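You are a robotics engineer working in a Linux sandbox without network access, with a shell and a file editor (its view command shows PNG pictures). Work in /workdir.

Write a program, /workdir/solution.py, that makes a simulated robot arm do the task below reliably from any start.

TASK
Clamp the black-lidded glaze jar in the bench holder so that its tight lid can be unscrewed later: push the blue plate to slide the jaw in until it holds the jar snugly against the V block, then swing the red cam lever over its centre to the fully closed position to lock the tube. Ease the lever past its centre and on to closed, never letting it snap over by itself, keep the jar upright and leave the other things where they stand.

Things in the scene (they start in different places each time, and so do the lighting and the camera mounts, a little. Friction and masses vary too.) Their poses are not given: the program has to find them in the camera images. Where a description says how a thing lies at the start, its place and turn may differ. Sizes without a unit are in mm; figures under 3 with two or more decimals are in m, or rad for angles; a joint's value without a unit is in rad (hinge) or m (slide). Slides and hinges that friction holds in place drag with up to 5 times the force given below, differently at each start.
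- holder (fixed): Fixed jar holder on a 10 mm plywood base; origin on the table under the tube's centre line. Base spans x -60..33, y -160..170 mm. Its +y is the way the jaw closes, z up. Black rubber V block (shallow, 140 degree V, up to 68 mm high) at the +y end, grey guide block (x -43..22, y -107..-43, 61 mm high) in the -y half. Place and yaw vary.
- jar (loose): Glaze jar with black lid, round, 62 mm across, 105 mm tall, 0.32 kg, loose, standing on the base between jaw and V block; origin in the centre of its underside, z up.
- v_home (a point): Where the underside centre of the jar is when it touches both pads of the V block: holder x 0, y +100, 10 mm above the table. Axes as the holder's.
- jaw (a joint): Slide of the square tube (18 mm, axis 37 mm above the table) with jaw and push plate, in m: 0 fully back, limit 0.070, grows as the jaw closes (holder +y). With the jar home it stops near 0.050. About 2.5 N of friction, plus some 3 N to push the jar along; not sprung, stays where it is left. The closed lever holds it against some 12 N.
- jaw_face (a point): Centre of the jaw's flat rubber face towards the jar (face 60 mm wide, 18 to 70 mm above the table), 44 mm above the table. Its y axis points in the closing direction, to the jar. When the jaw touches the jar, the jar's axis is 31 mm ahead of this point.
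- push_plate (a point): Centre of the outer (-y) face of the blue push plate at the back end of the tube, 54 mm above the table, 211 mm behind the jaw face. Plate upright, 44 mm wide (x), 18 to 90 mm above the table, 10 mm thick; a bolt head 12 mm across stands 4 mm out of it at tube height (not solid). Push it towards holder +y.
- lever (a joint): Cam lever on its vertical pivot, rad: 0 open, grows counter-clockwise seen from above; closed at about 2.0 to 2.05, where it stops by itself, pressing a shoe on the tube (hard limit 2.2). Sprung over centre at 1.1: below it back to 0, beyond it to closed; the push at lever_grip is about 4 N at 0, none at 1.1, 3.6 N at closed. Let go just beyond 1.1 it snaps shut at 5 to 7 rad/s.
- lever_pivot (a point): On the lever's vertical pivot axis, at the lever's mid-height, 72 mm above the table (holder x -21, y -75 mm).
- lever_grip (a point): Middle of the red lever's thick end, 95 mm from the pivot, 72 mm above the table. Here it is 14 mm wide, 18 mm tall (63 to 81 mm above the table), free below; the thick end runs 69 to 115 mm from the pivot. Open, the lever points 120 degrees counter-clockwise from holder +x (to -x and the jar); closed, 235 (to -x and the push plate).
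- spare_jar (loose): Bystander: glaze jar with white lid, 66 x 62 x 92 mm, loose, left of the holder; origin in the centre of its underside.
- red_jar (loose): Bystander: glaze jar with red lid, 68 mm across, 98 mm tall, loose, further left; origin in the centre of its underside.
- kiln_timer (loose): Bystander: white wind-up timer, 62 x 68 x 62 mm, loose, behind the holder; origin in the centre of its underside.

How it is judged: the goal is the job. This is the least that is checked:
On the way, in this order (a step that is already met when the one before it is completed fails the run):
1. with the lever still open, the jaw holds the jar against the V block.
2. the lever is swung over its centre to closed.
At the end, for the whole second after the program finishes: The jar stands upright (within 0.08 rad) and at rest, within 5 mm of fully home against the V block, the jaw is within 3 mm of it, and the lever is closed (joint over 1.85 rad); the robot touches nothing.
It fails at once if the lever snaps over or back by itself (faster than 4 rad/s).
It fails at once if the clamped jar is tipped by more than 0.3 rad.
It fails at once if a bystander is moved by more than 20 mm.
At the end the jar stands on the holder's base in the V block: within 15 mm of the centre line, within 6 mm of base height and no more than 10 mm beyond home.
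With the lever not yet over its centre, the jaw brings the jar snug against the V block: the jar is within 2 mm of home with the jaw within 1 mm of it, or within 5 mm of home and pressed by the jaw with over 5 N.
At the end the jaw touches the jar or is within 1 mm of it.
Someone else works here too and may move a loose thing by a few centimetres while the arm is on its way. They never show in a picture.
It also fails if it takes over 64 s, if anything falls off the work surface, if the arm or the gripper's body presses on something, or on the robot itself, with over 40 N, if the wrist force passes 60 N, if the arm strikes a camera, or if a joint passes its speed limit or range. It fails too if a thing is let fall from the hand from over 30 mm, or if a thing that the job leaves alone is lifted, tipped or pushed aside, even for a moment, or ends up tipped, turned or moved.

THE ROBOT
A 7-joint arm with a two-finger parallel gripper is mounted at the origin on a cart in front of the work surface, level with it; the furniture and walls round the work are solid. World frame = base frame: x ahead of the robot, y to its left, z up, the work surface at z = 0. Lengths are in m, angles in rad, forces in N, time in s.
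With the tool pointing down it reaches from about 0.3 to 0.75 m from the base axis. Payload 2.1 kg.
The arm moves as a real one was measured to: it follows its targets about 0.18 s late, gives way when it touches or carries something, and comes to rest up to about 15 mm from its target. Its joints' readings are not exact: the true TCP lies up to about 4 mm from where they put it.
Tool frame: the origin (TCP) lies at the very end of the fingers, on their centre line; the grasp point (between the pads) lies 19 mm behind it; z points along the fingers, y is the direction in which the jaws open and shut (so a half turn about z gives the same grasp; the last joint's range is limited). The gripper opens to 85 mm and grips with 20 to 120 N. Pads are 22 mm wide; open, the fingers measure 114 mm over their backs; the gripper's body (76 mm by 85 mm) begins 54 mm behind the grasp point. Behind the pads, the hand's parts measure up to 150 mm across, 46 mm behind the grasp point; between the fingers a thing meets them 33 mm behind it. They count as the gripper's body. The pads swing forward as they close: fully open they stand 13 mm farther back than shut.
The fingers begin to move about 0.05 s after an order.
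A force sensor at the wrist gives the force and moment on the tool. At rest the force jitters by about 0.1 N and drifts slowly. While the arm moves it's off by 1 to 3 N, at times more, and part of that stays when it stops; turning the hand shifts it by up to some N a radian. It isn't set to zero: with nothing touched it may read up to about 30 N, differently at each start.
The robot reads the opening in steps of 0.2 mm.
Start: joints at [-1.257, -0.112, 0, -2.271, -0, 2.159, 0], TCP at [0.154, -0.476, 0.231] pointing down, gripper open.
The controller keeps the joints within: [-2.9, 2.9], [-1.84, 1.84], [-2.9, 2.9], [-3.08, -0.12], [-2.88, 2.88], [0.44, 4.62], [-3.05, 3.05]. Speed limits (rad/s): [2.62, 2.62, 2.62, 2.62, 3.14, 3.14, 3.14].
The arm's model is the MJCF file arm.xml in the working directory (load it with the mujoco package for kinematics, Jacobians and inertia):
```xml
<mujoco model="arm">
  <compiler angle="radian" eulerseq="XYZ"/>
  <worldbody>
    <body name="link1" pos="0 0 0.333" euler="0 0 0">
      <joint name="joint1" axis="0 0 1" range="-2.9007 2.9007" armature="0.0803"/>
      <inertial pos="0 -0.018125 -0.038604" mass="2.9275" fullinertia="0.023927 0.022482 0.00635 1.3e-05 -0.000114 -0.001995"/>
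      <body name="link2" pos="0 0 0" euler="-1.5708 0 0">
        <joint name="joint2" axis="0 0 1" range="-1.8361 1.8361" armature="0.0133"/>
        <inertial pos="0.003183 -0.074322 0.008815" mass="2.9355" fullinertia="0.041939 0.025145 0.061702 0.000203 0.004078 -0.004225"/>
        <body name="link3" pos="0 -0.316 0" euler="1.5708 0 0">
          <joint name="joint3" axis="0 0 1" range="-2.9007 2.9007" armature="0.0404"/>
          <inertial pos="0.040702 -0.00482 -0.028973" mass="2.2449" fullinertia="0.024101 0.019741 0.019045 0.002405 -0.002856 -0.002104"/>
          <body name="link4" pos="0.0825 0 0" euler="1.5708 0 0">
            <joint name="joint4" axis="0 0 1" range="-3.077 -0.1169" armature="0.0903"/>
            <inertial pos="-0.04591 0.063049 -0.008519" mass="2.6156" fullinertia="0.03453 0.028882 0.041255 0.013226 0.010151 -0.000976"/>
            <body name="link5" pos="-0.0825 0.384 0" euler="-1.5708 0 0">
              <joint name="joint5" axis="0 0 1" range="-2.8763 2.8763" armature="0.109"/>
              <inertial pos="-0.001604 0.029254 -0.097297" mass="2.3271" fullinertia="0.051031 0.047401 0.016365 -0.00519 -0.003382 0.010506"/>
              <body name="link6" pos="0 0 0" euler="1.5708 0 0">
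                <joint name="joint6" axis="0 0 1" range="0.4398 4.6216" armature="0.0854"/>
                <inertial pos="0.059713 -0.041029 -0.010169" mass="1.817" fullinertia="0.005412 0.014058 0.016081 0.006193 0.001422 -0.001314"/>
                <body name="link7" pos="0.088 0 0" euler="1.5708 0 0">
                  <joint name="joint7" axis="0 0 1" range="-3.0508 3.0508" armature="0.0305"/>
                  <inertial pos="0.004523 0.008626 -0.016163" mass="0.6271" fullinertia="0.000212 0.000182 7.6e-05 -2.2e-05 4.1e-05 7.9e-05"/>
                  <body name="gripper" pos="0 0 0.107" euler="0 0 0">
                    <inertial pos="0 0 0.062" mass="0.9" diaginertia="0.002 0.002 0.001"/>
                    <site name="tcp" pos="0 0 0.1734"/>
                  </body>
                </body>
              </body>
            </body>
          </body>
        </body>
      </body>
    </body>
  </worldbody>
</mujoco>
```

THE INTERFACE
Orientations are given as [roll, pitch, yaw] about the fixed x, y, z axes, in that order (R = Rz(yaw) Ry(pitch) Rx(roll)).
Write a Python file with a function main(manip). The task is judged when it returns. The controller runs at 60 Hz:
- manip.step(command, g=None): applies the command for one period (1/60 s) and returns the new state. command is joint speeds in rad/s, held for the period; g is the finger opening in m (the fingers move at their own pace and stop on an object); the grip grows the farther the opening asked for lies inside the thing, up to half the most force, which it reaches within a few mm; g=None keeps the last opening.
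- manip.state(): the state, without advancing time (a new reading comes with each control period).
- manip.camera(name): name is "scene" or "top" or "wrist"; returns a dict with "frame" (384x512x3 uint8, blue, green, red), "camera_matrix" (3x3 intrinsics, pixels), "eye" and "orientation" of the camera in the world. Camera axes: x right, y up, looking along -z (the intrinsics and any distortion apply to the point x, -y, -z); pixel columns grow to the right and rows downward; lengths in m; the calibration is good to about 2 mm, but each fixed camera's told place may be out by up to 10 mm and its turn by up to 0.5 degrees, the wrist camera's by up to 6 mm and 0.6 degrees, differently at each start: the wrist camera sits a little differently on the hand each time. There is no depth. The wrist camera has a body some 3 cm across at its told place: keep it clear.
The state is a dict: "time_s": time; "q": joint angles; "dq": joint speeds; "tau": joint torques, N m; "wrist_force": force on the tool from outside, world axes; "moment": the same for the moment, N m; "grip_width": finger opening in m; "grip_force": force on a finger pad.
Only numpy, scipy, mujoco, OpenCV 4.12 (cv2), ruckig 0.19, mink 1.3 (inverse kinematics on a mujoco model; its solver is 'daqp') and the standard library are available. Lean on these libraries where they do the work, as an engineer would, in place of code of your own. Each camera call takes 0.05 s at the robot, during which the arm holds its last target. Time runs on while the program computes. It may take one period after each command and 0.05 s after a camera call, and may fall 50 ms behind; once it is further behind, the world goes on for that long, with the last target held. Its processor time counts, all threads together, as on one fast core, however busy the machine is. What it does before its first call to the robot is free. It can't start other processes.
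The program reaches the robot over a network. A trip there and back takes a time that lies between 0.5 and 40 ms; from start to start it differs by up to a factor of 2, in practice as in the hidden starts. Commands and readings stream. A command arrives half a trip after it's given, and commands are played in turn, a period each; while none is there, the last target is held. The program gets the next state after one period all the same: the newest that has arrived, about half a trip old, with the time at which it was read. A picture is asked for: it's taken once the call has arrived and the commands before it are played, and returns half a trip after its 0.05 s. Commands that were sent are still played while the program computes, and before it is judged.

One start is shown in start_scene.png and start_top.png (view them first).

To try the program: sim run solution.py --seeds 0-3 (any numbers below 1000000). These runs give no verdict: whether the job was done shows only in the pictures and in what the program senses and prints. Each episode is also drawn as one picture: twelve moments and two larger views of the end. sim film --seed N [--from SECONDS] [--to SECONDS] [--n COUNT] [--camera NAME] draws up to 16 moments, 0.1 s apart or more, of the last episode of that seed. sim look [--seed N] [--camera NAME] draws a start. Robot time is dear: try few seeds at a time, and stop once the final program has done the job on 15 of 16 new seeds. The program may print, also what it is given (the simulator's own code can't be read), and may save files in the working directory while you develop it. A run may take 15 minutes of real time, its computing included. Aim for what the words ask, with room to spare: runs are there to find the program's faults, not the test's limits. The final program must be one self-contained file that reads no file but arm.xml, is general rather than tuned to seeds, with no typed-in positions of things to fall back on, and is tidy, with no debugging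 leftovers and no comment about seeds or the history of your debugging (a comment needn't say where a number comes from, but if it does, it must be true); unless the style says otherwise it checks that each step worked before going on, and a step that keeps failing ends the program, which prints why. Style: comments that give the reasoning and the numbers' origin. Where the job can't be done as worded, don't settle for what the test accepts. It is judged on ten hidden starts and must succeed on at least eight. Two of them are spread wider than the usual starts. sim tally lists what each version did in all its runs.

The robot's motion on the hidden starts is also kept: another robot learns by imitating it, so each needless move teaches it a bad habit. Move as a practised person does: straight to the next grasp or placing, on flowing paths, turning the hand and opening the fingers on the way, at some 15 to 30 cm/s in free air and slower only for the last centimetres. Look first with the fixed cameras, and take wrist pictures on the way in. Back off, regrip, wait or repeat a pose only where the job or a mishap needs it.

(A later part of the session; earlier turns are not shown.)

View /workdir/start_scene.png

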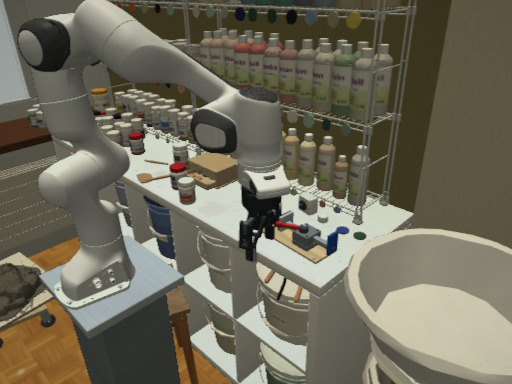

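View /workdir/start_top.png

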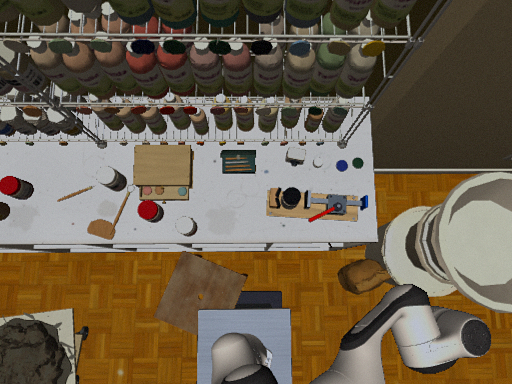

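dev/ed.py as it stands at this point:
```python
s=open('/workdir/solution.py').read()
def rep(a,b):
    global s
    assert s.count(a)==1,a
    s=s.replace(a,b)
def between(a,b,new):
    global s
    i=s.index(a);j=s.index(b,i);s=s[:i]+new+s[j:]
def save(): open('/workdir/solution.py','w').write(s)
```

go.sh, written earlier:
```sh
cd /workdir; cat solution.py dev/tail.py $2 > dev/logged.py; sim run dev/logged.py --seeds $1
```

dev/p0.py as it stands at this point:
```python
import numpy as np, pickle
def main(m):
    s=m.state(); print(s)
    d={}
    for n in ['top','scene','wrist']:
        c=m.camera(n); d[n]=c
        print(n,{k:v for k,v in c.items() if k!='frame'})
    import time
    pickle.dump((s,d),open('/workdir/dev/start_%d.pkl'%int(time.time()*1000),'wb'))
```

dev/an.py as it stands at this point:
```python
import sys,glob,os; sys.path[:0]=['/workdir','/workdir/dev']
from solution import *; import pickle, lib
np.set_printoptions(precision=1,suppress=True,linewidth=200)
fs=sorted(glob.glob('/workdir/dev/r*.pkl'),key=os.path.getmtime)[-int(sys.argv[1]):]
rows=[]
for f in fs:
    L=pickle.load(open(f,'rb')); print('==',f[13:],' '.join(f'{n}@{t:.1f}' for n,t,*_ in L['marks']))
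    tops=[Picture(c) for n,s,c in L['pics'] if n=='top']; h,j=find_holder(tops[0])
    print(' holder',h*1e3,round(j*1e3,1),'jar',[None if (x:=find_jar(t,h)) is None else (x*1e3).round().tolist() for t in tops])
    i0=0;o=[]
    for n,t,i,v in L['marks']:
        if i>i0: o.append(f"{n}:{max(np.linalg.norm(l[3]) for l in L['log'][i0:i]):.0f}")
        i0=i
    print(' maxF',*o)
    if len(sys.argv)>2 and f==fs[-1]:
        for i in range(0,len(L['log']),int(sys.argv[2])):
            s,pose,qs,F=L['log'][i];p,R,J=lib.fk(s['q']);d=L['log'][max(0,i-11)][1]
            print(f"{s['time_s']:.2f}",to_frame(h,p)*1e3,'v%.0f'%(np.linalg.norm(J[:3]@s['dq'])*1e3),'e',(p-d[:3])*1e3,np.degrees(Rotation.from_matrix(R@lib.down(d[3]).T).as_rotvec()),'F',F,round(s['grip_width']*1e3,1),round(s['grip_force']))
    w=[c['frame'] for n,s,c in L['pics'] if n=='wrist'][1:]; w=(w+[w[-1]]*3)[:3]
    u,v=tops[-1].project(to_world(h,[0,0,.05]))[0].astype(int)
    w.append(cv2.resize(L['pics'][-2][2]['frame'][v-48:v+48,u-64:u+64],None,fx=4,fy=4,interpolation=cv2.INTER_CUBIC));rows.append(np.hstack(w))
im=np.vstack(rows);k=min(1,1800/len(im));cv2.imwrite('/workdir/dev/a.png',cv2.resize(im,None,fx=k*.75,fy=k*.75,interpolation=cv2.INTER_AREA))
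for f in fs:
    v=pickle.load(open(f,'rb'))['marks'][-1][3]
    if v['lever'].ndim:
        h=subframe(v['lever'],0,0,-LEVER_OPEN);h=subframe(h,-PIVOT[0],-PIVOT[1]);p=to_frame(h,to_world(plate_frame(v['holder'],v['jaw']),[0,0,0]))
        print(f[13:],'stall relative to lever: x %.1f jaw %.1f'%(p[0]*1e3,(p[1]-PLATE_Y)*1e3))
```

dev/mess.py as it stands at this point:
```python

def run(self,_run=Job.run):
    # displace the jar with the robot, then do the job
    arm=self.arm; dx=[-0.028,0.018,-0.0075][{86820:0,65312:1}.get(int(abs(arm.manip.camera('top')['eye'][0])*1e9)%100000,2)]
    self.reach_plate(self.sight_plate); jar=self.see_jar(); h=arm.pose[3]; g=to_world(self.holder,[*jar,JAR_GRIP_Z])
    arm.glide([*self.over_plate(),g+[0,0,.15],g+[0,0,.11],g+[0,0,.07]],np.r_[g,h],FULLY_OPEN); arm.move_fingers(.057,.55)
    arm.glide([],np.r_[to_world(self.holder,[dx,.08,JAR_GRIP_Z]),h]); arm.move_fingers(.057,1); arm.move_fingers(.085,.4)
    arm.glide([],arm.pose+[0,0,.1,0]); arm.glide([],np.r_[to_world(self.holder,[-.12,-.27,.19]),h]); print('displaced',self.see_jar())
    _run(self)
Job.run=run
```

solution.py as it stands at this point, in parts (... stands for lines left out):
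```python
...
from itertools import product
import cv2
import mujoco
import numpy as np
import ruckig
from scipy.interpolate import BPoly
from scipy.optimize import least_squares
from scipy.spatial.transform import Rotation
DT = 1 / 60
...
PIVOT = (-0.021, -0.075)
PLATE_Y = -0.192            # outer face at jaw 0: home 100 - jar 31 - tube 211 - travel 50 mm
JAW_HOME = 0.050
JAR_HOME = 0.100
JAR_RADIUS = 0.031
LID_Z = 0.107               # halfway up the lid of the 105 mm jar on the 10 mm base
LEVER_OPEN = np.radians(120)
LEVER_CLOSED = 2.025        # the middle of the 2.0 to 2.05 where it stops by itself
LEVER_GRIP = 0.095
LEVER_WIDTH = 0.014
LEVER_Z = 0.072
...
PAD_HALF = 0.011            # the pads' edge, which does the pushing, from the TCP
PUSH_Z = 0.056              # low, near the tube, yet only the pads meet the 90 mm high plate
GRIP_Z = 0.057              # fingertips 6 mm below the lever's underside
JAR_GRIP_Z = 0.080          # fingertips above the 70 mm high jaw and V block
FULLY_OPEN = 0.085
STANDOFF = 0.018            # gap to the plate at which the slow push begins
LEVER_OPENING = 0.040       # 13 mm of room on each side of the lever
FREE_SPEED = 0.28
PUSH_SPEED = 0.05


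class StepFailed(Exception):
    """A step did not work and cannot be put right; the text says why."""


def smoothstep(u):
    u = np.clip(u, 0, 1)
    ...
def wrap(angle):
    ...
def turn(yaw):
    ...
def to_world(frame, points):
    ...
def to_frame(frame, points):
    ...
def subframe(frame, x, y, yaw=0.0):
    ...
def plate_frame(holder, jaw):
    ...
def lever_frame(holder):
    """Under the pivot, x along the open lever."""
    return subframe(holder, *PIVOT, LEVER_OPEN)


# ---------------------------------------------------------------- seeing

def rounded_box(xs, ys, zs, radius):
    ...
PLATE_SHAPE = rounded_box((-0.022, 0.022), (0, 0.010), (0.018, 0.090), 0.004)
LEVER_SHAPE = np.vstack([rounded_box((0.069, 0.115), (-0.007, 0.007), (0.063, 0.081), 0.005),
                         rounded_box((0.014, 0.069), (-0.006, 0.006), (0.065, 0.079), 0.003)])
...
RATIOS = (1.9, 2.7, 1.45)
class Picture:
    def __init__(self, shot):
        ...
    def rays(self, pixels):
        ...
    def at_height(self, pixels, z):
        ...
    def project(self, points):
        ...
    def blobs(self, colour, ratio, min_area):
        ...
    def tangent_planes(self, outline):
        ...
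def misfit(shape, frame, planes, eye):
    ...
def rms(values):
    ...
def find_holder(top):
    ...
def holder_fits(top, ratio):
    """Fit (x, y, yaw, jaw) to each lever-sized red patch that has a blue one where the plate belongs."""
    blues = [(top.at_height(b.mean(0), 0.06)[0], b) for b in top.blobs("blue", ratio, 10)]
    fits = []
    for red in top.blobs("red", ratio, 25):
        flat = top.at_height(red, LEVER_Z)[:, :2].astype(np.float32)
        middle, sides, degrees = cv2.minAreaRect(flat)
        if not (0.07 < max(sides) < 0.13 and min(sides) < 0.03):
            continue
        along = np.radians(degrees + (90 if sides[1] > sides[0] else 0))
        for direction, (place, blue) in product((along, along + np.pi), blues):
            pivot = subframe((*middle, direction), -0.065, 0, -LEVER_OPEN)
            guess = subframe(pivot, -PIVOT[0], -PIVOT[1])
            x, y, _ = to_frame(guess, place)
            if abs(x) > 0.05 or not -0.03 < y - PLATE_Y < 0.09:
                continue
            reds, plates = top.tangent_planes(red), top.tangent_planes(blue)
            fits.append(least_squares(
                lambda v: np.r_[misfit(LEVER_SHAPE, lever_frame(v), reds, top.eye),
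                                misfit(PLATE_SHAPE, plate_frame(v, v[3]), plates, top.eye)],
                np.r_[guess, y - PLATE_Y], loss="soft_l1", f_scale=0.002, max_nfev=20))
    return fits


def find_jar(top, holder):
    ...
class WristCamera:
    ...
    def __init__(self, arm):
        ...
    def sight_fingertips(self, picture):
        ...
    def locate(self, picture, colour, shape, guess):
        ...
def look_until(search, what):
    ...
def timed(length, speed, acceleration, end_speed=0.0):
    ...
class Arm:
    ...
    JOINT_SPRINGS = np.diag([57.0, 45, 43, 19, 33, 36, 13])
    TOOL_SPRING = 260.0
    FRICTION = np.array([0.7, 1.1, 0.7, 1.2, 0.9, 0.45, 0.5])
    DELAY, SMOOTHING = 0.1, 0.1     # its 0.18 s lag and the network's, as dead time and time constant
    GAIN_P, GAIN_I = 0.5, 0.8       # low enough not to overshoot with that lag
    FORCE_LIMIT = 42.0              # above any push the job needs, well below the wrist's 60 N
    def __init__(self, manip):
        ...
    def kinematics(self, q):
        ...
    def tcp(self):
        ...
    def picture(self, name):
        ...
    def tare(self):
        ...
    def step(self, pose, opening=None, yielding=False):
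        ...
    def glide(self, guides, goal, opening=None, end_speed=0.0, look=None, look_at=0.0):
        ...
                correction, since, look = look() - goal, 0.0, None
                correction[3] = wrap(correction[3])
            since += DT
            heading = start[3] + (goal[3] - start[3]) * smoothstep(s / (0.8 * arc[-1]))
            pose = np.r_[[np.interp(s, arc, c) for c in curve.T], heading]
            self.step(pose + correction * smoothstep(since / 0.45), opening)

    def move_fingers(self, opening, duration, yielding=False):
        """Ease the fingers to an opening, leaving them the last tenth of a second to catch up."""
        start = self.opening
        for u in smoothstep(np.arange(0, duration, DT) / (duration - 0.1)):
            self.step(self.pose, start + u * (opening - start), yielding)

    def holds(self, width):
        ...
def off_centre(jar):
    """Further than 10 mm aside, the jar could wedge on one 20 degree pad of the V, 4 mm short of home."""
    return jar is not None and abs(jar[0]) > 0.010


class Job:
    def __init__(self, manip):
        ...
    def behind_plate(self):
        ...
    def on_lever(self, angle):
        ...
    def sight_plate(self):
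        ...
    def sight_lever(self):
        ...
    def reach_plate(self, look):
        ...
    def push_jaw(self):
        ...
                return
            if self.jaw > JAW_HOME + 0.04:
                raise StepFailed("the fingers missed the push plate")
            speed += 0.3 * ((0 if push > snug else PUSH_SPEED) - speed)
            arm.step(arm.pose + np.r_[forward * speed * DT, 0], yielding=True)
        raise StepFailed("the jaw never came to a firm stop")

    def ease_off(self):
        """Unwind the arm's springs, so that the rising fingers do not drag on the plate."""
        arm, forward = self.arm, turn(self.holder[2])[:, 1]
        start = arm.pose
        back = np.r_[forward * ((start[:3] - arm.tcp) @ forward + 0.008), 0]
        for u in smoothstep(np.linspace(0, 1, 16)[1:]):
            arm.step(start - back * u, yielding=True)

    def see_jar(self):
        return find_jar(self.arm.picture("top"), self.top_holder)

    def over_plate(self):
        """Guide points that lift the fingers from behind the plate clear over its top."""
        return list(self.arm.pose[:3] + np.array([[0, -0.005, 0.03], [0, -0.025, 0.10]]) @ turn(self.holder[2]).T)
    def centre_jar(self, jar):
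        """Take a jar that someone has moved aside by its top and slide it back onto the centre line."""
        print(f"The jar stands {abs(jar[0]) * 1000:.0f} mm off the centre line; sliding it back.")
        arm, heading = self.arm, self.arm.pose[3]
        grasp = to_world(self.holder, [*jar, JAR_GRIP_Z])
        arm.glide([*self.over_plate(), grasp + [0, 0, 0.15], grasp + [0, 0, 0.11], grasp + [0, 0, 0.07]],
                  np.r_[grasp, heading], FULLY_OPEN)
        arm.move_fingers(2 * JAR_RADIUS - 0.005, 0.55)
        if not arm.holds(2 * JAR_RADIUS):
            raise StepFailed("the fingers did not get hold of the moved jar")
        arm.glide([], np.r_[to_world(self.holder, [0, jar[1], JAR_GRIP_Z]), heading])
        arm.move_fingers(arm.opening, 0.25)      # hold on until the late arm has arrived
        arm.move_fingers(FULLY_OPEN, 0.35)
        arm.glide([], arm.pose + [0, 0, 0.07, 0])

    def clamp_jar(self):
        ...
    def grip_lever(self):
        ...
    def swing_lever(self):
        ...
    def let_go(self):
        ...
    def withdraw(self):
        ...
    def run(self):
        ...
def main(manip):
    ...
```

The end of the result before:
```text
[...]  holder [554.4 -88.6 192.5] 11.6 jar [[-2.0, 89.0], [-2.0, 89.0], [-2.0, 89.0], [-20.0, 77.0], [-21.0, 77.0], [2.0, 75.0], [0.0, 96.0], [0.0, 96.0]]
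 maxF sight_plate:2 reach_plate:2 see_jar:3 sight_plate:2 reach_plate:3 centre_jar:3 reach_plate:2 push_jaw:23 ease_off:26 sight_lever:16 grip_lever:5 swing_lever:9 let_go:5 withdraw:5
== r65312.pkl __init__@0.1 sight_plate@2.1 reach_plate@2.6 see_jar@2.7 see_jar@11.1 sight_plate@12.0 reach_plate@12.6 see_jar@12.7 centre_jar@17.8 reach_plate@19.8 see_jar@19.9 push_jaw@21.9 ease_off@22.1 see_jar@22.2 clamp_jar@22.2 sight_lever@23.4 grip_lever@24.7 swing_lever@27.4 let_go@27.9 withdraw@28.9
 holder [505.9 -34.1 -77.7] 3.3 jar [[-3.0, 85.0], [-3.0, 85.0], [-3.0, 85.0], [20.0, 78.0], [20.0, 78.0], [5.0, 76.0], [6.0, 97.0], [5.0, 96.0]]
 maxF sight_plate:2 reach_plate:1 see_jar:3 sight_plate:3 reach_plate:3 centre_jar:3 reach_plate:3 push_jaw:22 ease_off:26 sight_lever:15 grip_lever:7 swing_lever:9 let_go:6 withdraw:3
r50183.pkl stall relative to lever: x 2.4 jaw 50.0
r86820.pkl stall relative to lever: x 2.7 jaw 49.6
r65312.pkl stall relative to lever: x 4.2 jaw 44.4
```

```bash
cd /workdir; cat > dev/jw.py <<'E'
import sys,glob,os; sys.path[:0]=['/workdir','/workdir/dev']
from solution import *; import pickle, lib
fs=sorted(glob.glob('/workdir/dev/r*.pkl'),key=os.path.getmtime)[-int(sys.argv[1]):];o=[]
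for f in fs:
    L=pickle.load(open(f,'rb'));W=[(s,Picture(c)) for n,s,c in L['pics'] if n=='wrist'];v=L['marks'][-1][3]
    if not v['lever'].ndim: continue
    class A: state=W[0][0]; kinematics=staticmethod(lib.fk); picture=staticmethod(lambda n:W[0][1])
    w=WristCamera(A);w.sight_fingertips(W[1][1]);p=W[-2][1]
    pl=p.tangent_planes(max((b for b in p.blobs('red',1.9,600) if abs(b[:,0].mean()-260)<90),key=cv2.contourArea))
    tip=p.eye+p.axes@w.told_tip;ray=p.axes@w.tip_ray;d=np.linalg.norm(w.told_tip)
    x=least_squares(lambda u:np.r_[misfit(LEVER_SHAPE,u,pl,tip-ray*(d+u[3])),.03*u[3]],np.r_[v['lever'],0]).x;p.eye=tip-ray*(d+x[3])
    h=subframe(subframe(x,0,0,-LEVER_OPEN),-PIVOT[0],-PIVOT[1])
    xs,ys=np.arange(-45,45,.25)/1e3,np.arange(110,35,-.25)/1e3
    g=np.stack(np.meshgrid(xs,ys,[.070]),-1).reshape(-1,3)
    im=cv2.remap(p.image,p.project(to_world(h,g)).reshape(len(ys),len(xs),2).astype('f4'),None,cv2.INTER_LINEAR)
    pr=cv2.GaussianBlur(im[:,90:140].mean((1,2)),(1,5),0).ravel();k=(ys>.052)&(ys<.075);e=ys[k][np.gradient(pr)[k].argmin()]
    print(f[13:],'metal/rubber edge %.1f'%(e*1e3),'jaw est %.1f'%(v['jaw']*1e3),'slide %.1f'%(x[3]*1e3))
    im=(np.clip(im,0,1)**.6*255).astype('u1');im[164,::3]=(0,255,0);im[::3,180]=(0,255,0);cv2.putText(im,f[13:19],(5,290),0,.6,(0,0,255),2);o.append(im)
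o+=[o[0]*0]*(-len(o)%4);cv2.imwrite('dev/a.png',np.vstack([np.hstack(o[i:i+4]) for i in range(0,len(o),4)]))
E
python3 dev/jw.py 7
```

View /workdir/dev/a.png

View /workdir/pics/film_13_2.png

```text
r57695.pkl metal/rubber edge 54.2 jaw est 48.6 slide 3.3
r91444.pkl metal/rubber edge 53.5 jaw est 54.1 slide 6.2
r56857.pkl metal/rubber edge 53.5 jaw est 49.8 slide -1.3
r36309.pkl metal/rubber edge 66.5 jaw est 48.7 slide 3.1
r50183.pkl metal/rubber edge 53.5 jaw est 48.9 slide 0.6
r86820.pkl metal/rubber edge 54.8 jaw est 50.8 slide 4.3
r65312.pkl metal/rubber edge 65.5 jaw est 45.0 slide 7.2
```

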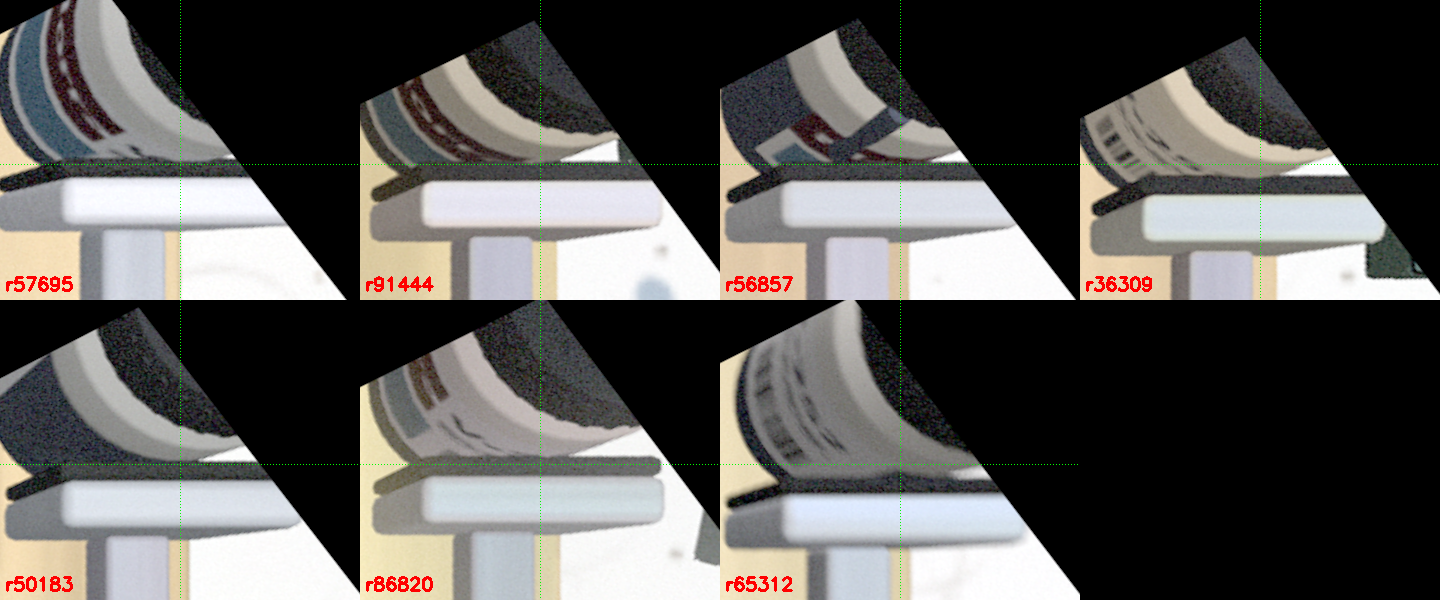

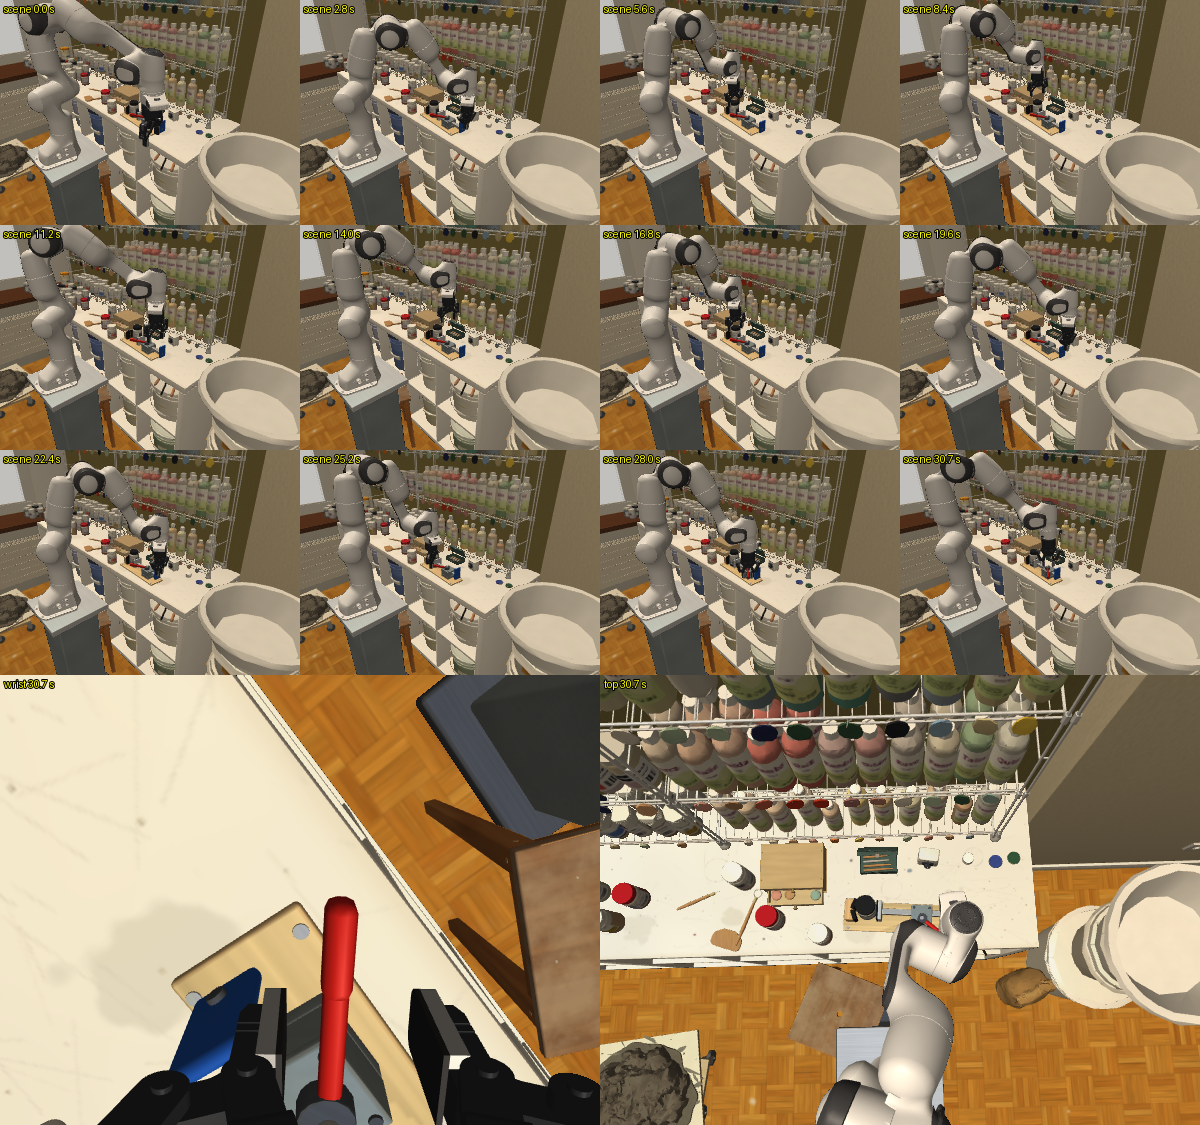

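```bash
cd /workdir; cat > dev/exp.py <<'E'

def run(self):
    arm=self.arm
    def peek():
        h=arm.pose[3]; g=to_world(self.holder,[.014,.035,.19])
        arm.glide([*self.over_plate(),g+[0,0,.02]],np.r_[g,h],0.085); arm.move_fingers(.085,.6); arm.picture('wrist')
    self.reach_plate(self.sight_plate); print(self.see_jar())
    self.push_jaw(); print('jaw',self.jaw,arm.force); self.ease_off(); peek()
    self.reach_plate(None); self.push_jaw(); print('jaw',self.jaw,arm.force)
    f=turn(self.holder[2])[:,1]; sx=turn(self.holder[2])[:,0]
    def rep(n): print(n,round((to_frame(self.holder,arm.tcp)[1]+PAD_HALF-PLATE_Y)*1e3,1),round(-arm.force@f,1))
    for k in range(3): arm.move_fingers(0,.5,True); rep('hold')
    for k in range(3):
        for i in range(30): arm.step(arm.pose+np.r_[f*.012*DT,0],yielding=True)
        rep('more')
    self.ease_off(); peek()
Job.run=run
E
sh dev/go.sh 5 dev/exp.py; python3 - <<'E'
import pickle,cv2,numpy as np
L=pickle.load(open('dev/r36309.pkl','rb'));w=[c['frame'] for n,s,c in L['pics'] if n=='wrist'][2:]
cv2.imwrite('dev/a.png',cv2.resize(((np.hstack(w)/255)**.5*255).astype('u1'),None,fx=1.9,fy=1.9,interpolation=cv2.INTER_CUBIC))
E
```

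View /workdir/dev/a.png

```text
seed 5: ran (18.04 s)
  peaks (forces smoothed over 0.04 s; joint_speed as a share of its limit): {'wrist_N': 39.34, 'joint_speed': 0.28}
  printed:
    [-0.003  0.084]
    jaw 0.048743312567238656 [  1.5320631  -22.42703166  -5.70460258]
    jaw 0.048847959221568954 [  2.44491886 -23.69690899  -4.72910821]
    hold 49.0 27.7
    hold 49.0 27.8
    hold 49.0 27.7
    more 49.2 30.5
    more 49.3 34.1
    more 49.4 37.8
    tip corr mm [ 2.7 -2.9  0.1]
    r36309
seed 5 drawn, picture: /workdir/pics/film_14_5.png
1 run
```

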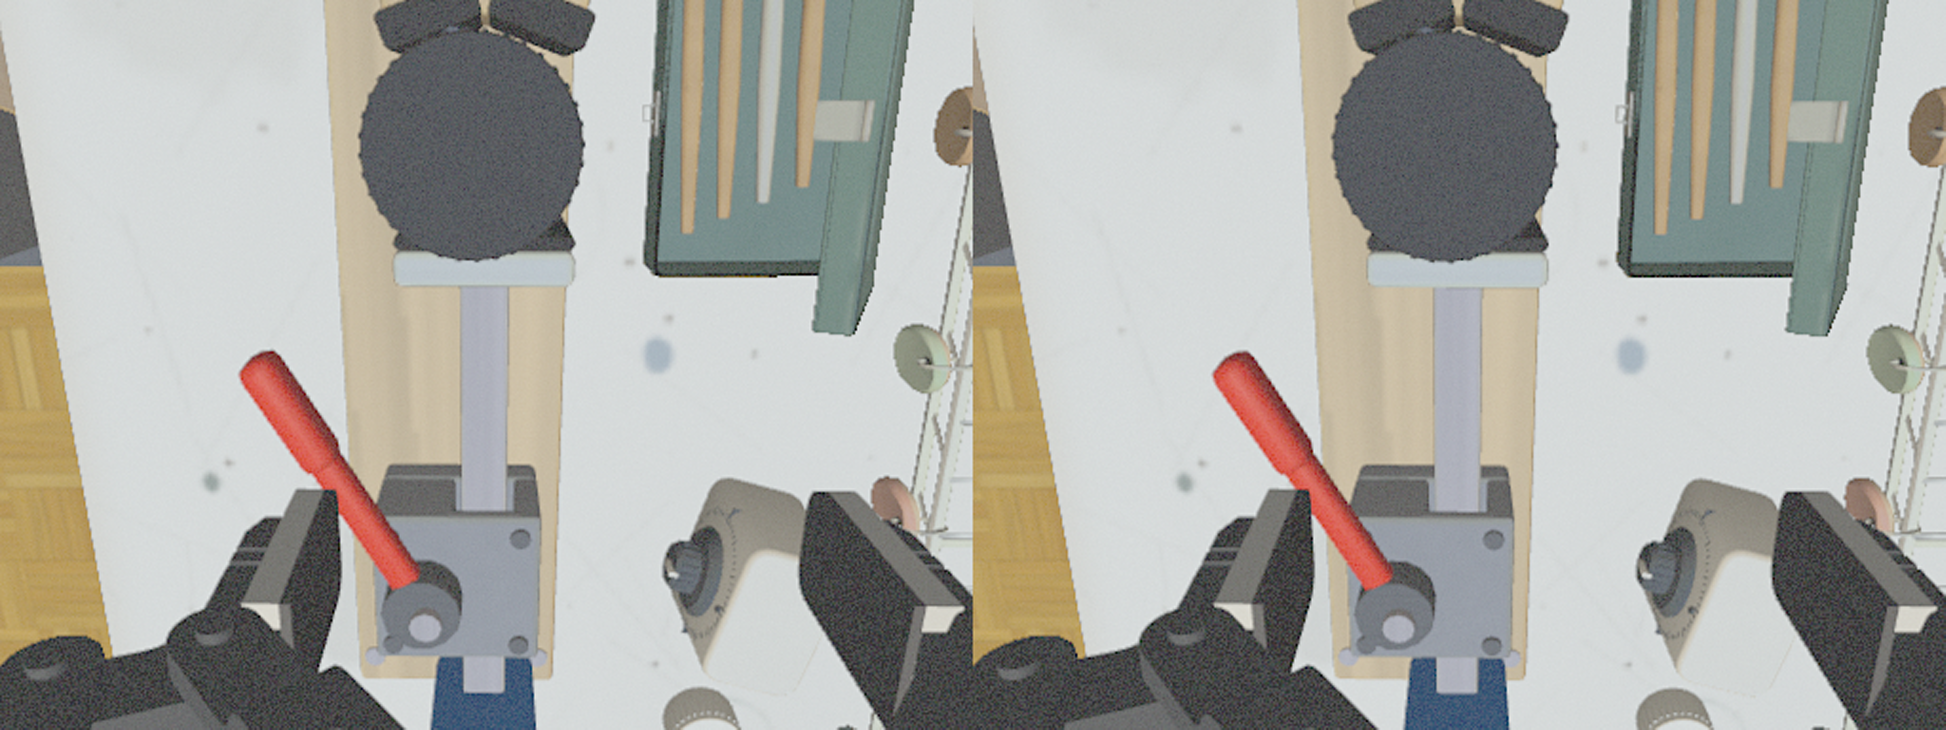

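```bash
cd /workdir; python3 - <<'E'
import sys; sys.path[:0]=['/workdir','/workdir/dev']
from solution import *; import pickle, lib
np.set_printoptions(precision=1,suppress=True)
L=pickle.load(open('dev/r36309.pkl','rb'));W=[Picture(c) for n,s,c in L['pics'] if n=='wrist'];p=W[2];h=L['marks'][-1][3]['holder']
px=lambda u,v:[(u+.5)/1.9-.5,(v+.5)/1.9-.5]
# known edges: (pixel, z, axis, value)
K=[(px(394,268),.068,0,-30),(px(574,268),.068,0,30),(px(480,516),.061,1,-43),(px(490,657),.061,1,-107),(px(410,679),.01,1,-160),(px(540,530),.061,0,22),(px(324,10),.01,0,-60),(px(358,630),.01,0,-60),(px(563,350),.01,0,33),(px(548,630),.01,0,33)]
e0=p.eye.copy()
def r(v):
    p.eye=e0+[0,0,v[3]];return [to_frame(v,p.at_height(q,z)[0])[a]*1e3-x for q,z,a,x in K]
f=least_squares(r,np.r_[h,0]);print((f.x-np.r_[h,0])*1e3,f.fun);r(f.x)
for n,q,z in [('jaw back',px(430,286),.069),('jaw metal/rubber',px(410,252),.069),('lid l',px(359,146),.114),('lid r',px(584,146),.114),('lid near',px(471,261),.114),('lid far',px(471,31),.114),('lever tip',px(253,357),.077),('padR outer',px(580,55),.068),('padR in',px(493,25),.068),('padL outer',px(388,52),.068)]: print(n,to_frame(f.x,p.at_height(q,z)[0])*1e3)
E
```

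```text
[-1.5  4.2 -1.1  4.7] [-0.3  0.2  0.6  0.  -0.6  0.2 -0.2  1.   0.4 -1.5]
jaw back [-18.2  49.3  69. ]
jaw metal/rubber [-24.7  60.8  69. ]
lid l [-33.4  97.9 114. ]
lid r [ 26.5  98.3 114. ]
lid near [ -3.5  67.  114. ]
lid far [ -3.6 126.5 114. ]
lever tip [-77.7  26.2  77. ]
padR outer [ 29.3 122.7  68. ]
padR in [  2.2 131.1  68. ]
padL outer [-30.2 123.2  68. ]
```

```bash
cd /workdir/dev; python3 - <<'E'
from ed import *
between('        arm.glide([], np.r_[to_world(self.holder, [0, jar[1]','        arm.move_fingers(FULLY_OPEN, 0.35)','''        # The jar's friction holds the soft arm back, so the slide ends on the measured place.
        inward = -np.sign(jar[0]) * turn(self.holder[2])[:, 0]
        for _ in range(round((abs(jar[0]) + 0.03) / SLIDE_SPEED / DT)):
            if to_frame(self.holder, arm.tcp)[0] * np.sign(jar[0]) < 0.003:     # it coasts the rest
                break
            arm.step(arm.pose + np.r_[inward * SLIDE_SPEED * DT, 0], yielding=True)
        arm.unwind(inward, -0.003)
''')
between('    def ease_off','    def see_jar','')
rep("                self.ease_off()\n","                self.arm.unwind(turn(self.holder[2])[:, 1], 0.008)    # or the fingers would drag up the plate\n")
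rep('''    def move_fingers(''','''    def unwind(self, direction, back):
        """After a push, relax the arm's springs: draw the target to a distance behind the hand."""
        start = self.pose
        stretch = np.r_[direction * ((start[:3] - self.tcp) @ direction + back), 0]
        for u in smoothstep(np.linspace(0, 1, 16)[1:]):
            self.step(start - stretch * u, yielding=True)

    def move_fingers(''')
rep("PUSH_SPEED = 0.05\n","PUSH_SPEED = 0.05\nSLIDE_SPEED = 0.03\n")
between('    """Further than 10 mm aside','\n\n\nclass Job','''    """The shallow rubber V does not always centre the jar: it may stop on one pad, short of
    home by about half its offset. Beyond 7 mm that is no longer snug."""
    return jar is not None and abs(jar[0]) > 0.0075''')
save()
E
python3 - <<'E'
s=open('mess.py').read()
s=s.replace("-0.0075]","-0.018]").replace("    _run(self)","""    if dx==-0.018:
        sj=self.see_jar; n=[0]
        def blind():
            n[0]+=1; r=sj(); return None if n[0]==1 else r
        self.see_jar=blind
    _run(self)""")
open('mess.py','w').write(s)
E
cd ..; sh dev/go.sh 1-3 dev/mess.py | grep -v drawn; python3 dev/an.py 3
```

```text
seed 1: ran (31.21 s, 0.07 s of it while the program computed)
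  peaks (forces smoothed over 0.04 s; joint_speed as a share of its limit): {'wrist_N': 26.32, 'joint_speed': 0.42}
  printed:
    displaced [-0.02   0.077]
    The jar stands 21 mm off the centre line; sliding it back.
    Jar clamped: jaw at 50.2 mm, lever at 1.99 rad.
    tip corr mm [-2.9  4.7 -0.5]
    r86820
seed 2: ran (30.91 s)
  peaks (forces smoothed over 0.04 s; joint_speed as a share of its limit): {'wrist_N': 26.3, 'joint_speed': 0.46}
  printed:
    displaced [0.02  0.078]
    The jar stands 20 mm off the centre line; sliding it back.
    Jar clamped: jaw at 46.1 mm, lever at 1.99 rad.
    tip corr mm [ 2.   5.7 -1.1]
    r65312
seed 3: stopped at 30.57 s: the program stopped with an error, or used up its computing time (30.57 s)
  peaks (forces smoothed over 0.04 s; joint_speed as a share of its limit): {'wrist_N': 27.88, 'joint_speed': 0.44}
  printed:
    Traceback (most recent call last):
      File "/workdir/dev/logged.py", line 616, in main
        pickle.dump(L,open('/workdir/dev/%s.pkl'%name,'wb'))
        ~~~~~~~~~~~^^^^^^^^^^^^^^^^^^^^^^^^^^^^^^^^^^^^^^^^^
    AttributeError: Can't get local object 'run.<locals>.blind'
    displaced [-0.016  0.077]
    The jar stands 14 mm off the centre line; sliding it back.
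    Jar clamped: jaw at 49.6 mm, lever at 1.98 rad.
    tip corr mm [ 1.7  2.9 -0.6]
    r50183
3 run
== r86820.pkl __init__@0.1 sight_plate@2.3 reach_plate@2.9 see_jar@3.0 see_jar@11.3 sight_plate@12.3 reach_plate@12.9 see_jar@12.9 centre_jar@18.3 reach_plate@20.3 see_jar@20.4 push_jaw@22.3 see_jar@22.6 clamp_jar@22.6 sight_lever@23.9 grip_lever@25.1 swing_lever@27.9 let_go@28.3 withdraw@29.4
 holder [554.4 -88.6 192.5] 11.6 jar [[-2.0, 89.0], [-2.0, 89.0], [-2.0, 89.0], [-20.0, 77.0], [-21.0, 77.0], [3.0, 77.0], [2.0, 96.0], [2.0, 95.0]]
 maxF sight_plate:2 reach_plate:2 see_jar:3 sight_plate:2 reach_plate:3 centre_jar:3 reach_plate:3 push_jaw:23 see_jar:26 sight_lever:16 grip_lever:4 swing_lever:8 let_go:4 withdraw:5
== r65312.pkl __init__@0.1 sight_plate@2.1 reach_plate@2.6 see_jar@2.7 see_jar@11.1 sight_plate@12.0 reach_plate@12.6 see_jar@12.7 centre_jar@18.0 reach_plate@20.0 see_jar@20.1 push_jaw@22.1 see_jar@22.4 clamp_jar@22.4 sight_lever@23.6 grip_lever@24.9 swing_lever@27.6 let_go@28.1 withdraw@29.1
 holder [505.9 -34.1 -77.7] 3.3 jar [[-3.0, 85.0], [-3.0, 85.0], [-3.0, 85.0], [20.0, 78.0], [20.0, 78.0], [2.0, 78.0], [4.0, 102.0], [2.0, 98.0]]
 maxF sight_plate:2 reach_plate:1 see_jar:3 sight_plate:3 reach_plate:3 centre_jar:3 reach_plate:3 push_jaw:22 see_jar:25 sight_lever:14 grip_lever:7 swing_lever:9 let_go:6 withdraw:3
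Traceback (most recent call last):
  File "/workdir/dev/an.py", line 7, in <module>
    L=pickle.load(open(f,'rb')); print('==',f[13:],' '.join(f'{n}@{t:.1f}' for n,t,*_ in L['marks']))
EOFError: Ran out of input
```

```bash
cd /workdir/dev; rm r50183.pkl; python3 - <<'E'
from ed import *
between('        grasp = to_world(self.holder, [*jar','        arm.move_fingers(2 * JAR','''
        def sight_centre_line():
            """The lever, passed on the way, marks the centre line better than the distant plate."""
            self.lever = lever_frame(self.holder)
            self.sight_lever()
            self.holder = holder_frame(self.lever)
            return np.r_[to_world(self.holder, [*jar, JAR_GRIP_Z]), heading]

        grasp = to_world(self.holder, [*jar, JAR_GRIP_Z])
        arm.glide([*self.over_plate(), grasp + [0, 0, 0.15], grasp + [0, 0, 0.11], grasp + [0, 0, 0.07]],
                  np.r_[grasp, heading], FULLY_OPEN, look=sight_centre_line, look_at=0.12)
''')
rep('''    return subframe(holder, *PIVOT, LEVER_OPEN)
''','''    return subframe(holder, *PIVOT, LEVER_OPEN)


def holder_frame(lever):
    return subframe(np.subtract(lever, [0, 0, LEVER_OPEN]), -PIVOT[0], -PIVOT[1])
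''')
between("            pivot = subframe((*middle","            x, y, _ = to_frame(guess","            guess = holder_frame(subframe((*middle, direction), -0.065, 0))     # red from 14 to 115 mm\n")
save()
E
cd ..; sh dev/go.sh 1-2 dev/mess.py | grep -v drawn; python3 dev/an.py 2 | grep -v '^=='; sh dev/go.sh 8-14 | grep -v drawn;  python3 dev/an.py 7| grep -v '^=='; python3 dev/jw.py 9
```

View /workdir/dev/a.png

```text
seed 1: ran (31.25 s, 0.05 s of it while the program computed)
  peaks (forces smoothed over 0.04 s; joint_speed as a share of its limit): {'wrist_N': 26.41, 'joint_speed': 0.42}
  printed:
    displaced [-0.02   0.077]
    The jar stands 21 mm off the centre line; sliding it back.
    Jar clamped: jaw at 48.8 mm, lever at 1.99 rad.
    tip corr mm [-2.9  4.7 -0.5]
    r86820
seed 2: ran (31.0 s, 0.05 s of it while the program computed)
  peaks (forces smoothed over 0.04 s; joint_speed as a share of its limit): {'wrist_N': 26.37, 'joint_speed': 0.46}
  printed:
    displaced [0.02  0.078]
    The jar stands 20 mm off the centre line; sliding it back.
    Jar clamped: jaw at 44.3 mm, lever at 1.98 rad.
    tip corr mm [ 2.   5.7 -1.1]
    r65312
2 run
 holder [554.4 -88.6 192.5] 11.6 jar [[-2.0, 89.0], [-2.0, 89.0], [-2.0, 89.0], [-20.0, 77.0], [-21.0, 77.0], [0.0, 78.0], [-2.0, 96.0], [-2.0, 95.0]]
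 maxF sight_plate:2 reach_plate:2 see_jar:3 sight_plate:2 reach_plate:3 sight_lever:3 centre_jar:2 reach_plate:2 push_jaw:22 see_jar:26 sight_lever:16 grip_lever:5 swing_lever:8 let_go:5 withdraw:5
 holder [505.9 -34.1 -77.7] 3.3 jar [[-3.0, 85.0], [-3.0, 85.0], [-3.0, 85.0], [20.0, 78.0], [20.0, 78.0], [1.0, 79.0], [1.0, 99.0], [1.0, 99.0]]
 maxF sight_plate:2 reach_plate:1 see_jar:3 sight_plate:3 reach_plate:3 sight_lever:2 centre_jar:3 reach_plate:2 push_jaw:23 see_jar:26 sight_lever:15 grip_lever:6 swing_lever:9 let_go:6 withdraw:2
r86820.pkl stall relative to lever: x 0.6 jaw 49.5
r65312.pkl stall relative to lever: x 1.2 jaw 45.9
seed 8: ran (13.36 s)
  peaks (forces smoothed over 0.04 s; joint_speed as a share of its limit): {'wrist_N': 25.09, 'joint_speed': 0.45}
  printed:
    Jar clamped: jaw at 52.7 mm, lever at 1.99 rad.
    tip corr mm [-0.7  4.  -0.5]
    r92450
seed 9: ran (13.47 s)
  peaks (forces smoothed over 0.04 s; joint_speed as a share of its limit): {'wrist_N': 23.81, 'joint_speed': 0.41}
  printed:
    The wrist camera missed the plate; going by the top camera.
    Jar clamped: jaw at 50.1 mm, lever at 1.98 rad.
    tip corr mm [0. 0. 0.]
    r96543
seed 10: ran (13.46 s)
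  peaks (forces smoothed over 0.04 s; joint_speed as a share of its limit): {'wrist_N': 25.45, 'joint_speed': 0.43}
  printed:
    Jar clamped: jaw at 57.6 mm, lever at 1.98 rad.
    tip corr mm [0. 0. 0.]
    r87997
seed 11: ran (13.11 s)
  peaks (forces smoothed over 0.04 s; joint_speed as a share of its limit): {'wrist_N': 25.1, 'joint_speed': 0.45}
  printed:
    Jar clamped: jaw at 50.0 mm, lever at 1.98 rad.
    tip corr mm [ 2.7  5.4 -1.1]
    r9586
seed 12: ran (13.27 s)
  peaks (forces smoothed over 0.04 s; joint_speed as a share of its limit): {'wrist_N': 22.39, 'joint_speed': 0.45}
  printed:
    Jar clamped: jaw at 49.0 mm, lever at 1.99 rad.
    tip corr mm [ 1.3  1.8 -0.4]
    r3788
seed 13: ran (13.31 s)
  peaks (forces smoothed over 0.04 s; joint_speed as a share of its limit): {'wrist_N': 25.42, 'joint_speed': 0.47}
  printed:
    Jar clamped: jaw at 47.0 mm, lever at 1.99 rad.
    tip corr mm [ 4.6  3.2 -0.9]
    r47623
seed 14: ran (13.53 s)
  peaks (forces smoothed over 0.04 s; joint_speed as a share of its limit): {'wrist_N': 25.08, 'joint_speed': 0.41}
  printed:
    Jar clamped: jaw at 56.6 mm, lever at 1.98 rad.
    tip corr mm [0. 0. 0.]
    r31878
7 run
 holder [ 526.9 -200.3  -71.8] 9.0 jar [[0.0, 89.0], [0.0, 89.0], [1.0, 98.0], [1.0, 98.0]]
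 maxF sight_plate:2 reach_plate:2 push_jaw:22 see_jar:25 sight_lever:15 grip_lever:5 swing_lever:8 let_go:3 withdraw:2
 holder [ 470.5 -210.1  -93.8] 10.3 jar [[-4.0, 92.0], [-3.0, 92.0], [-4.0, 96.0], [-4.0, 96.0]]
 maxF sight_plate:2 reach_plate:1 push_jaw:20 see_jar:24 sight_lever:15 grip_lever:4 swing_lever:9 let_go:6 withdraw:3
 holder [ 502.8 -243.1  138.1] 1.8 jar [[2.0, 84.0], [2.0, 84.0], [1.0, 99.0], [0.0, 98.0]]
 maxF sight_plate:2 reach_plate:2 push_jaw:20 see_jar:24 sight_lever:15 grip_lever:5 swing_lever:8 let_go:6 withdraw:4
 holder [ 477.7 -137.6  140.2] 7.2 jar [[-2.0, 85.0], [-2.0, 85.0], [0.0, 99.0], [0.0, 99.0]]
 maxF sight_plate:2 reach_plate:2 push_jaw:21 see_jar:24 sight_lever:14 grip_lever:5 swing_lever:10 let_go:6 withdraw:5
 holder [ 518.  -107.4  -50.7] 10.1 jar [[-3.0, 93.0], [-4.0, 92.0], [-2.0, 102.0], [-2.0, 102.0]]
 maxF sight_plate:2 reach_plate:2 push_jaw:17 see_jar:21 sight_lever:12 grip_lever:5 swing_lever:8 let_go:5 withdraw:2
 holder [512.5 -41.5 -21.6] 13.7 jar [[-3.0, 94.0], [-3.0, 93.0], [-3.0, 102.0], [-2.0, 101.0]]
 maxF sight_plate:2 reach_plate:2 push_jaw:22 see_jar:25 sight_lever:15 grip_lever:6 swing_lever:10 let_go:9 withdraw:4
 holder [ 483.4 -233.5  174.5] 3.2 jar [[0.0, 90.0], [0.0, 90.0], [-1.0, 99.0], [-1.0, 99.0]]
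 maxF sight_plate:2 reach_plate:2 push_jaw:21 see_jar:25 sight_lever:17 grip_lever:5 swing_lever:8 let_go:2 withdraw:2
r87997.pkl stall relative to lever: x 0.6 jaw 55.1
r9586.pkl stall relative to lever: x 4.5 jaw 47.6
r96543.pkl stall relative to lever: x 2.9 jaw 48.8
r92450.pkl stall relative to lever: x 5.1 jaw 50.4
r3788.pkl stall relative to lever: x 3.9 jaw 49.8
r47623.pkl stall relative to lever: x 4.0 jaw 48.8
r31878.pkl stall relative to lever: x 1.0 jaw 52.7
r86820.pkl metal/rubber edge 71.2 jaw est 48.8 slide 5.0
r65312.pkl metal/rubber edge 52.2 jaw est 44.3 slide 7.5
r87997.pkl metal/rubber edge 70.5 jaw est 57.6 slide 5.5
r9586.pkl metal/rubber edge 56.5 jaw est 50.0 slide 11.4
r96543.pkl metal/rubber edge 54.0 jaw est 50.1 slide 1.6
r92450.pkl metal/rubber edge 55.0 jaw est 52.7 slide 2.8
r3788.pkl metal/rubber edge 53.0 jaw est 49.0 slide -1.3
r47623.pkl metal/rubber edge 53.0 jaw est 47.0 slide 1.3
r31878.pkl metal/rubber edge 70.0 jaw est 56.6 slide 0.9
```

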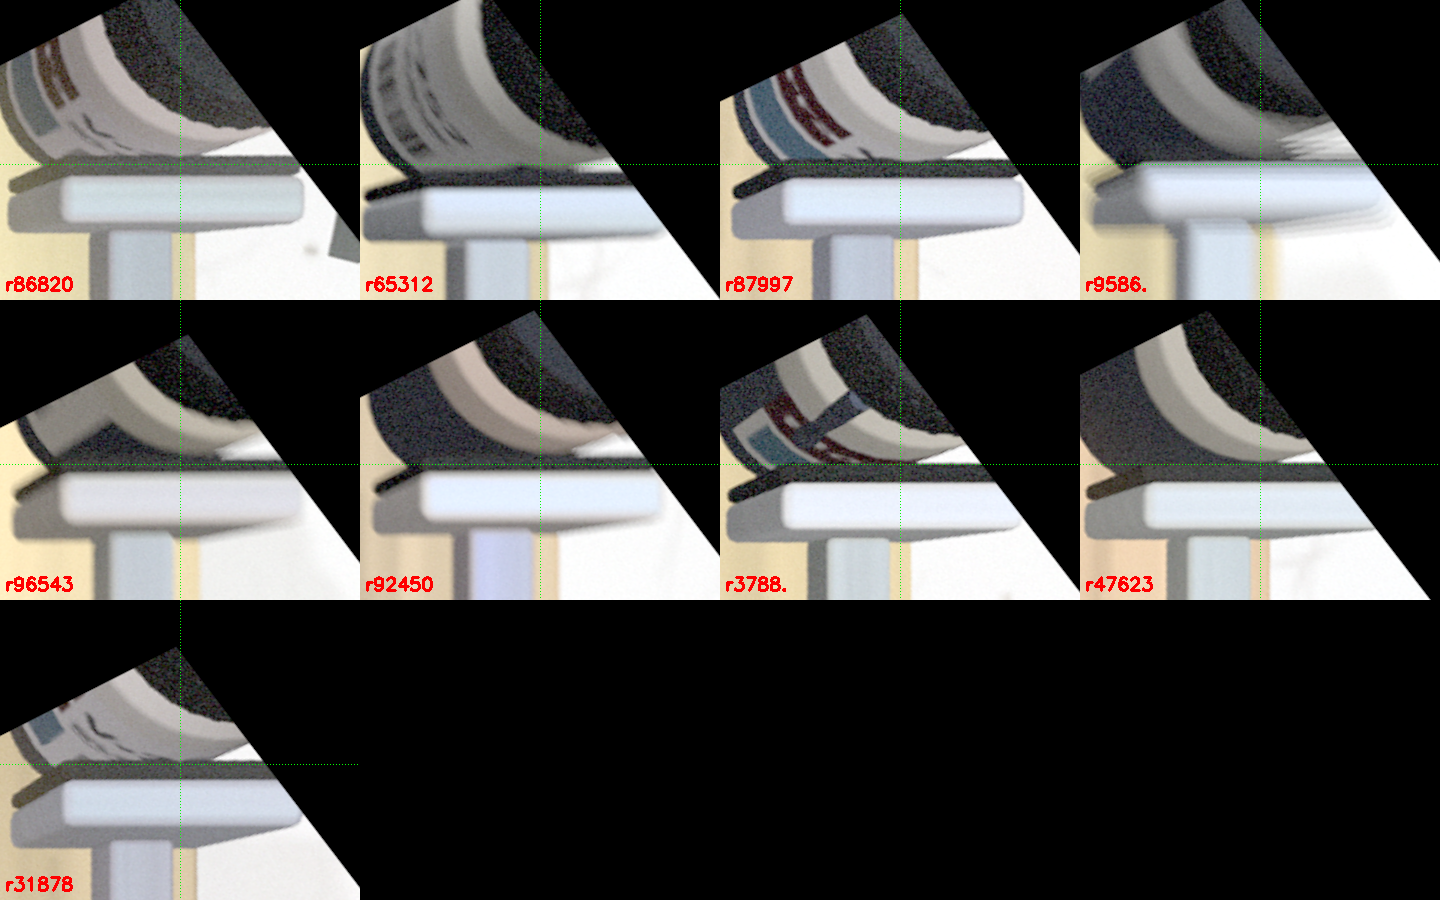

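```bash
cd /workdir; python3 - <<'E'
import sys; sys.path[:0]=['/workdir']
from solution import *; import pickle
o=[]
for n in (96543,87997,31878,9586):
    L=pickle.load(open(f'dev/r{n}.pkl','rb'));w=[(np.clip(Picture(c).image*200,0,255)).astype('u1') for k,s,c in L['pics'] if k=='wrist'][1:3];o.append(np.vstack(w))
cv2.imwrite('dev/a.png',np.hstack(o))
E
```

View /workdir/dev/a.png

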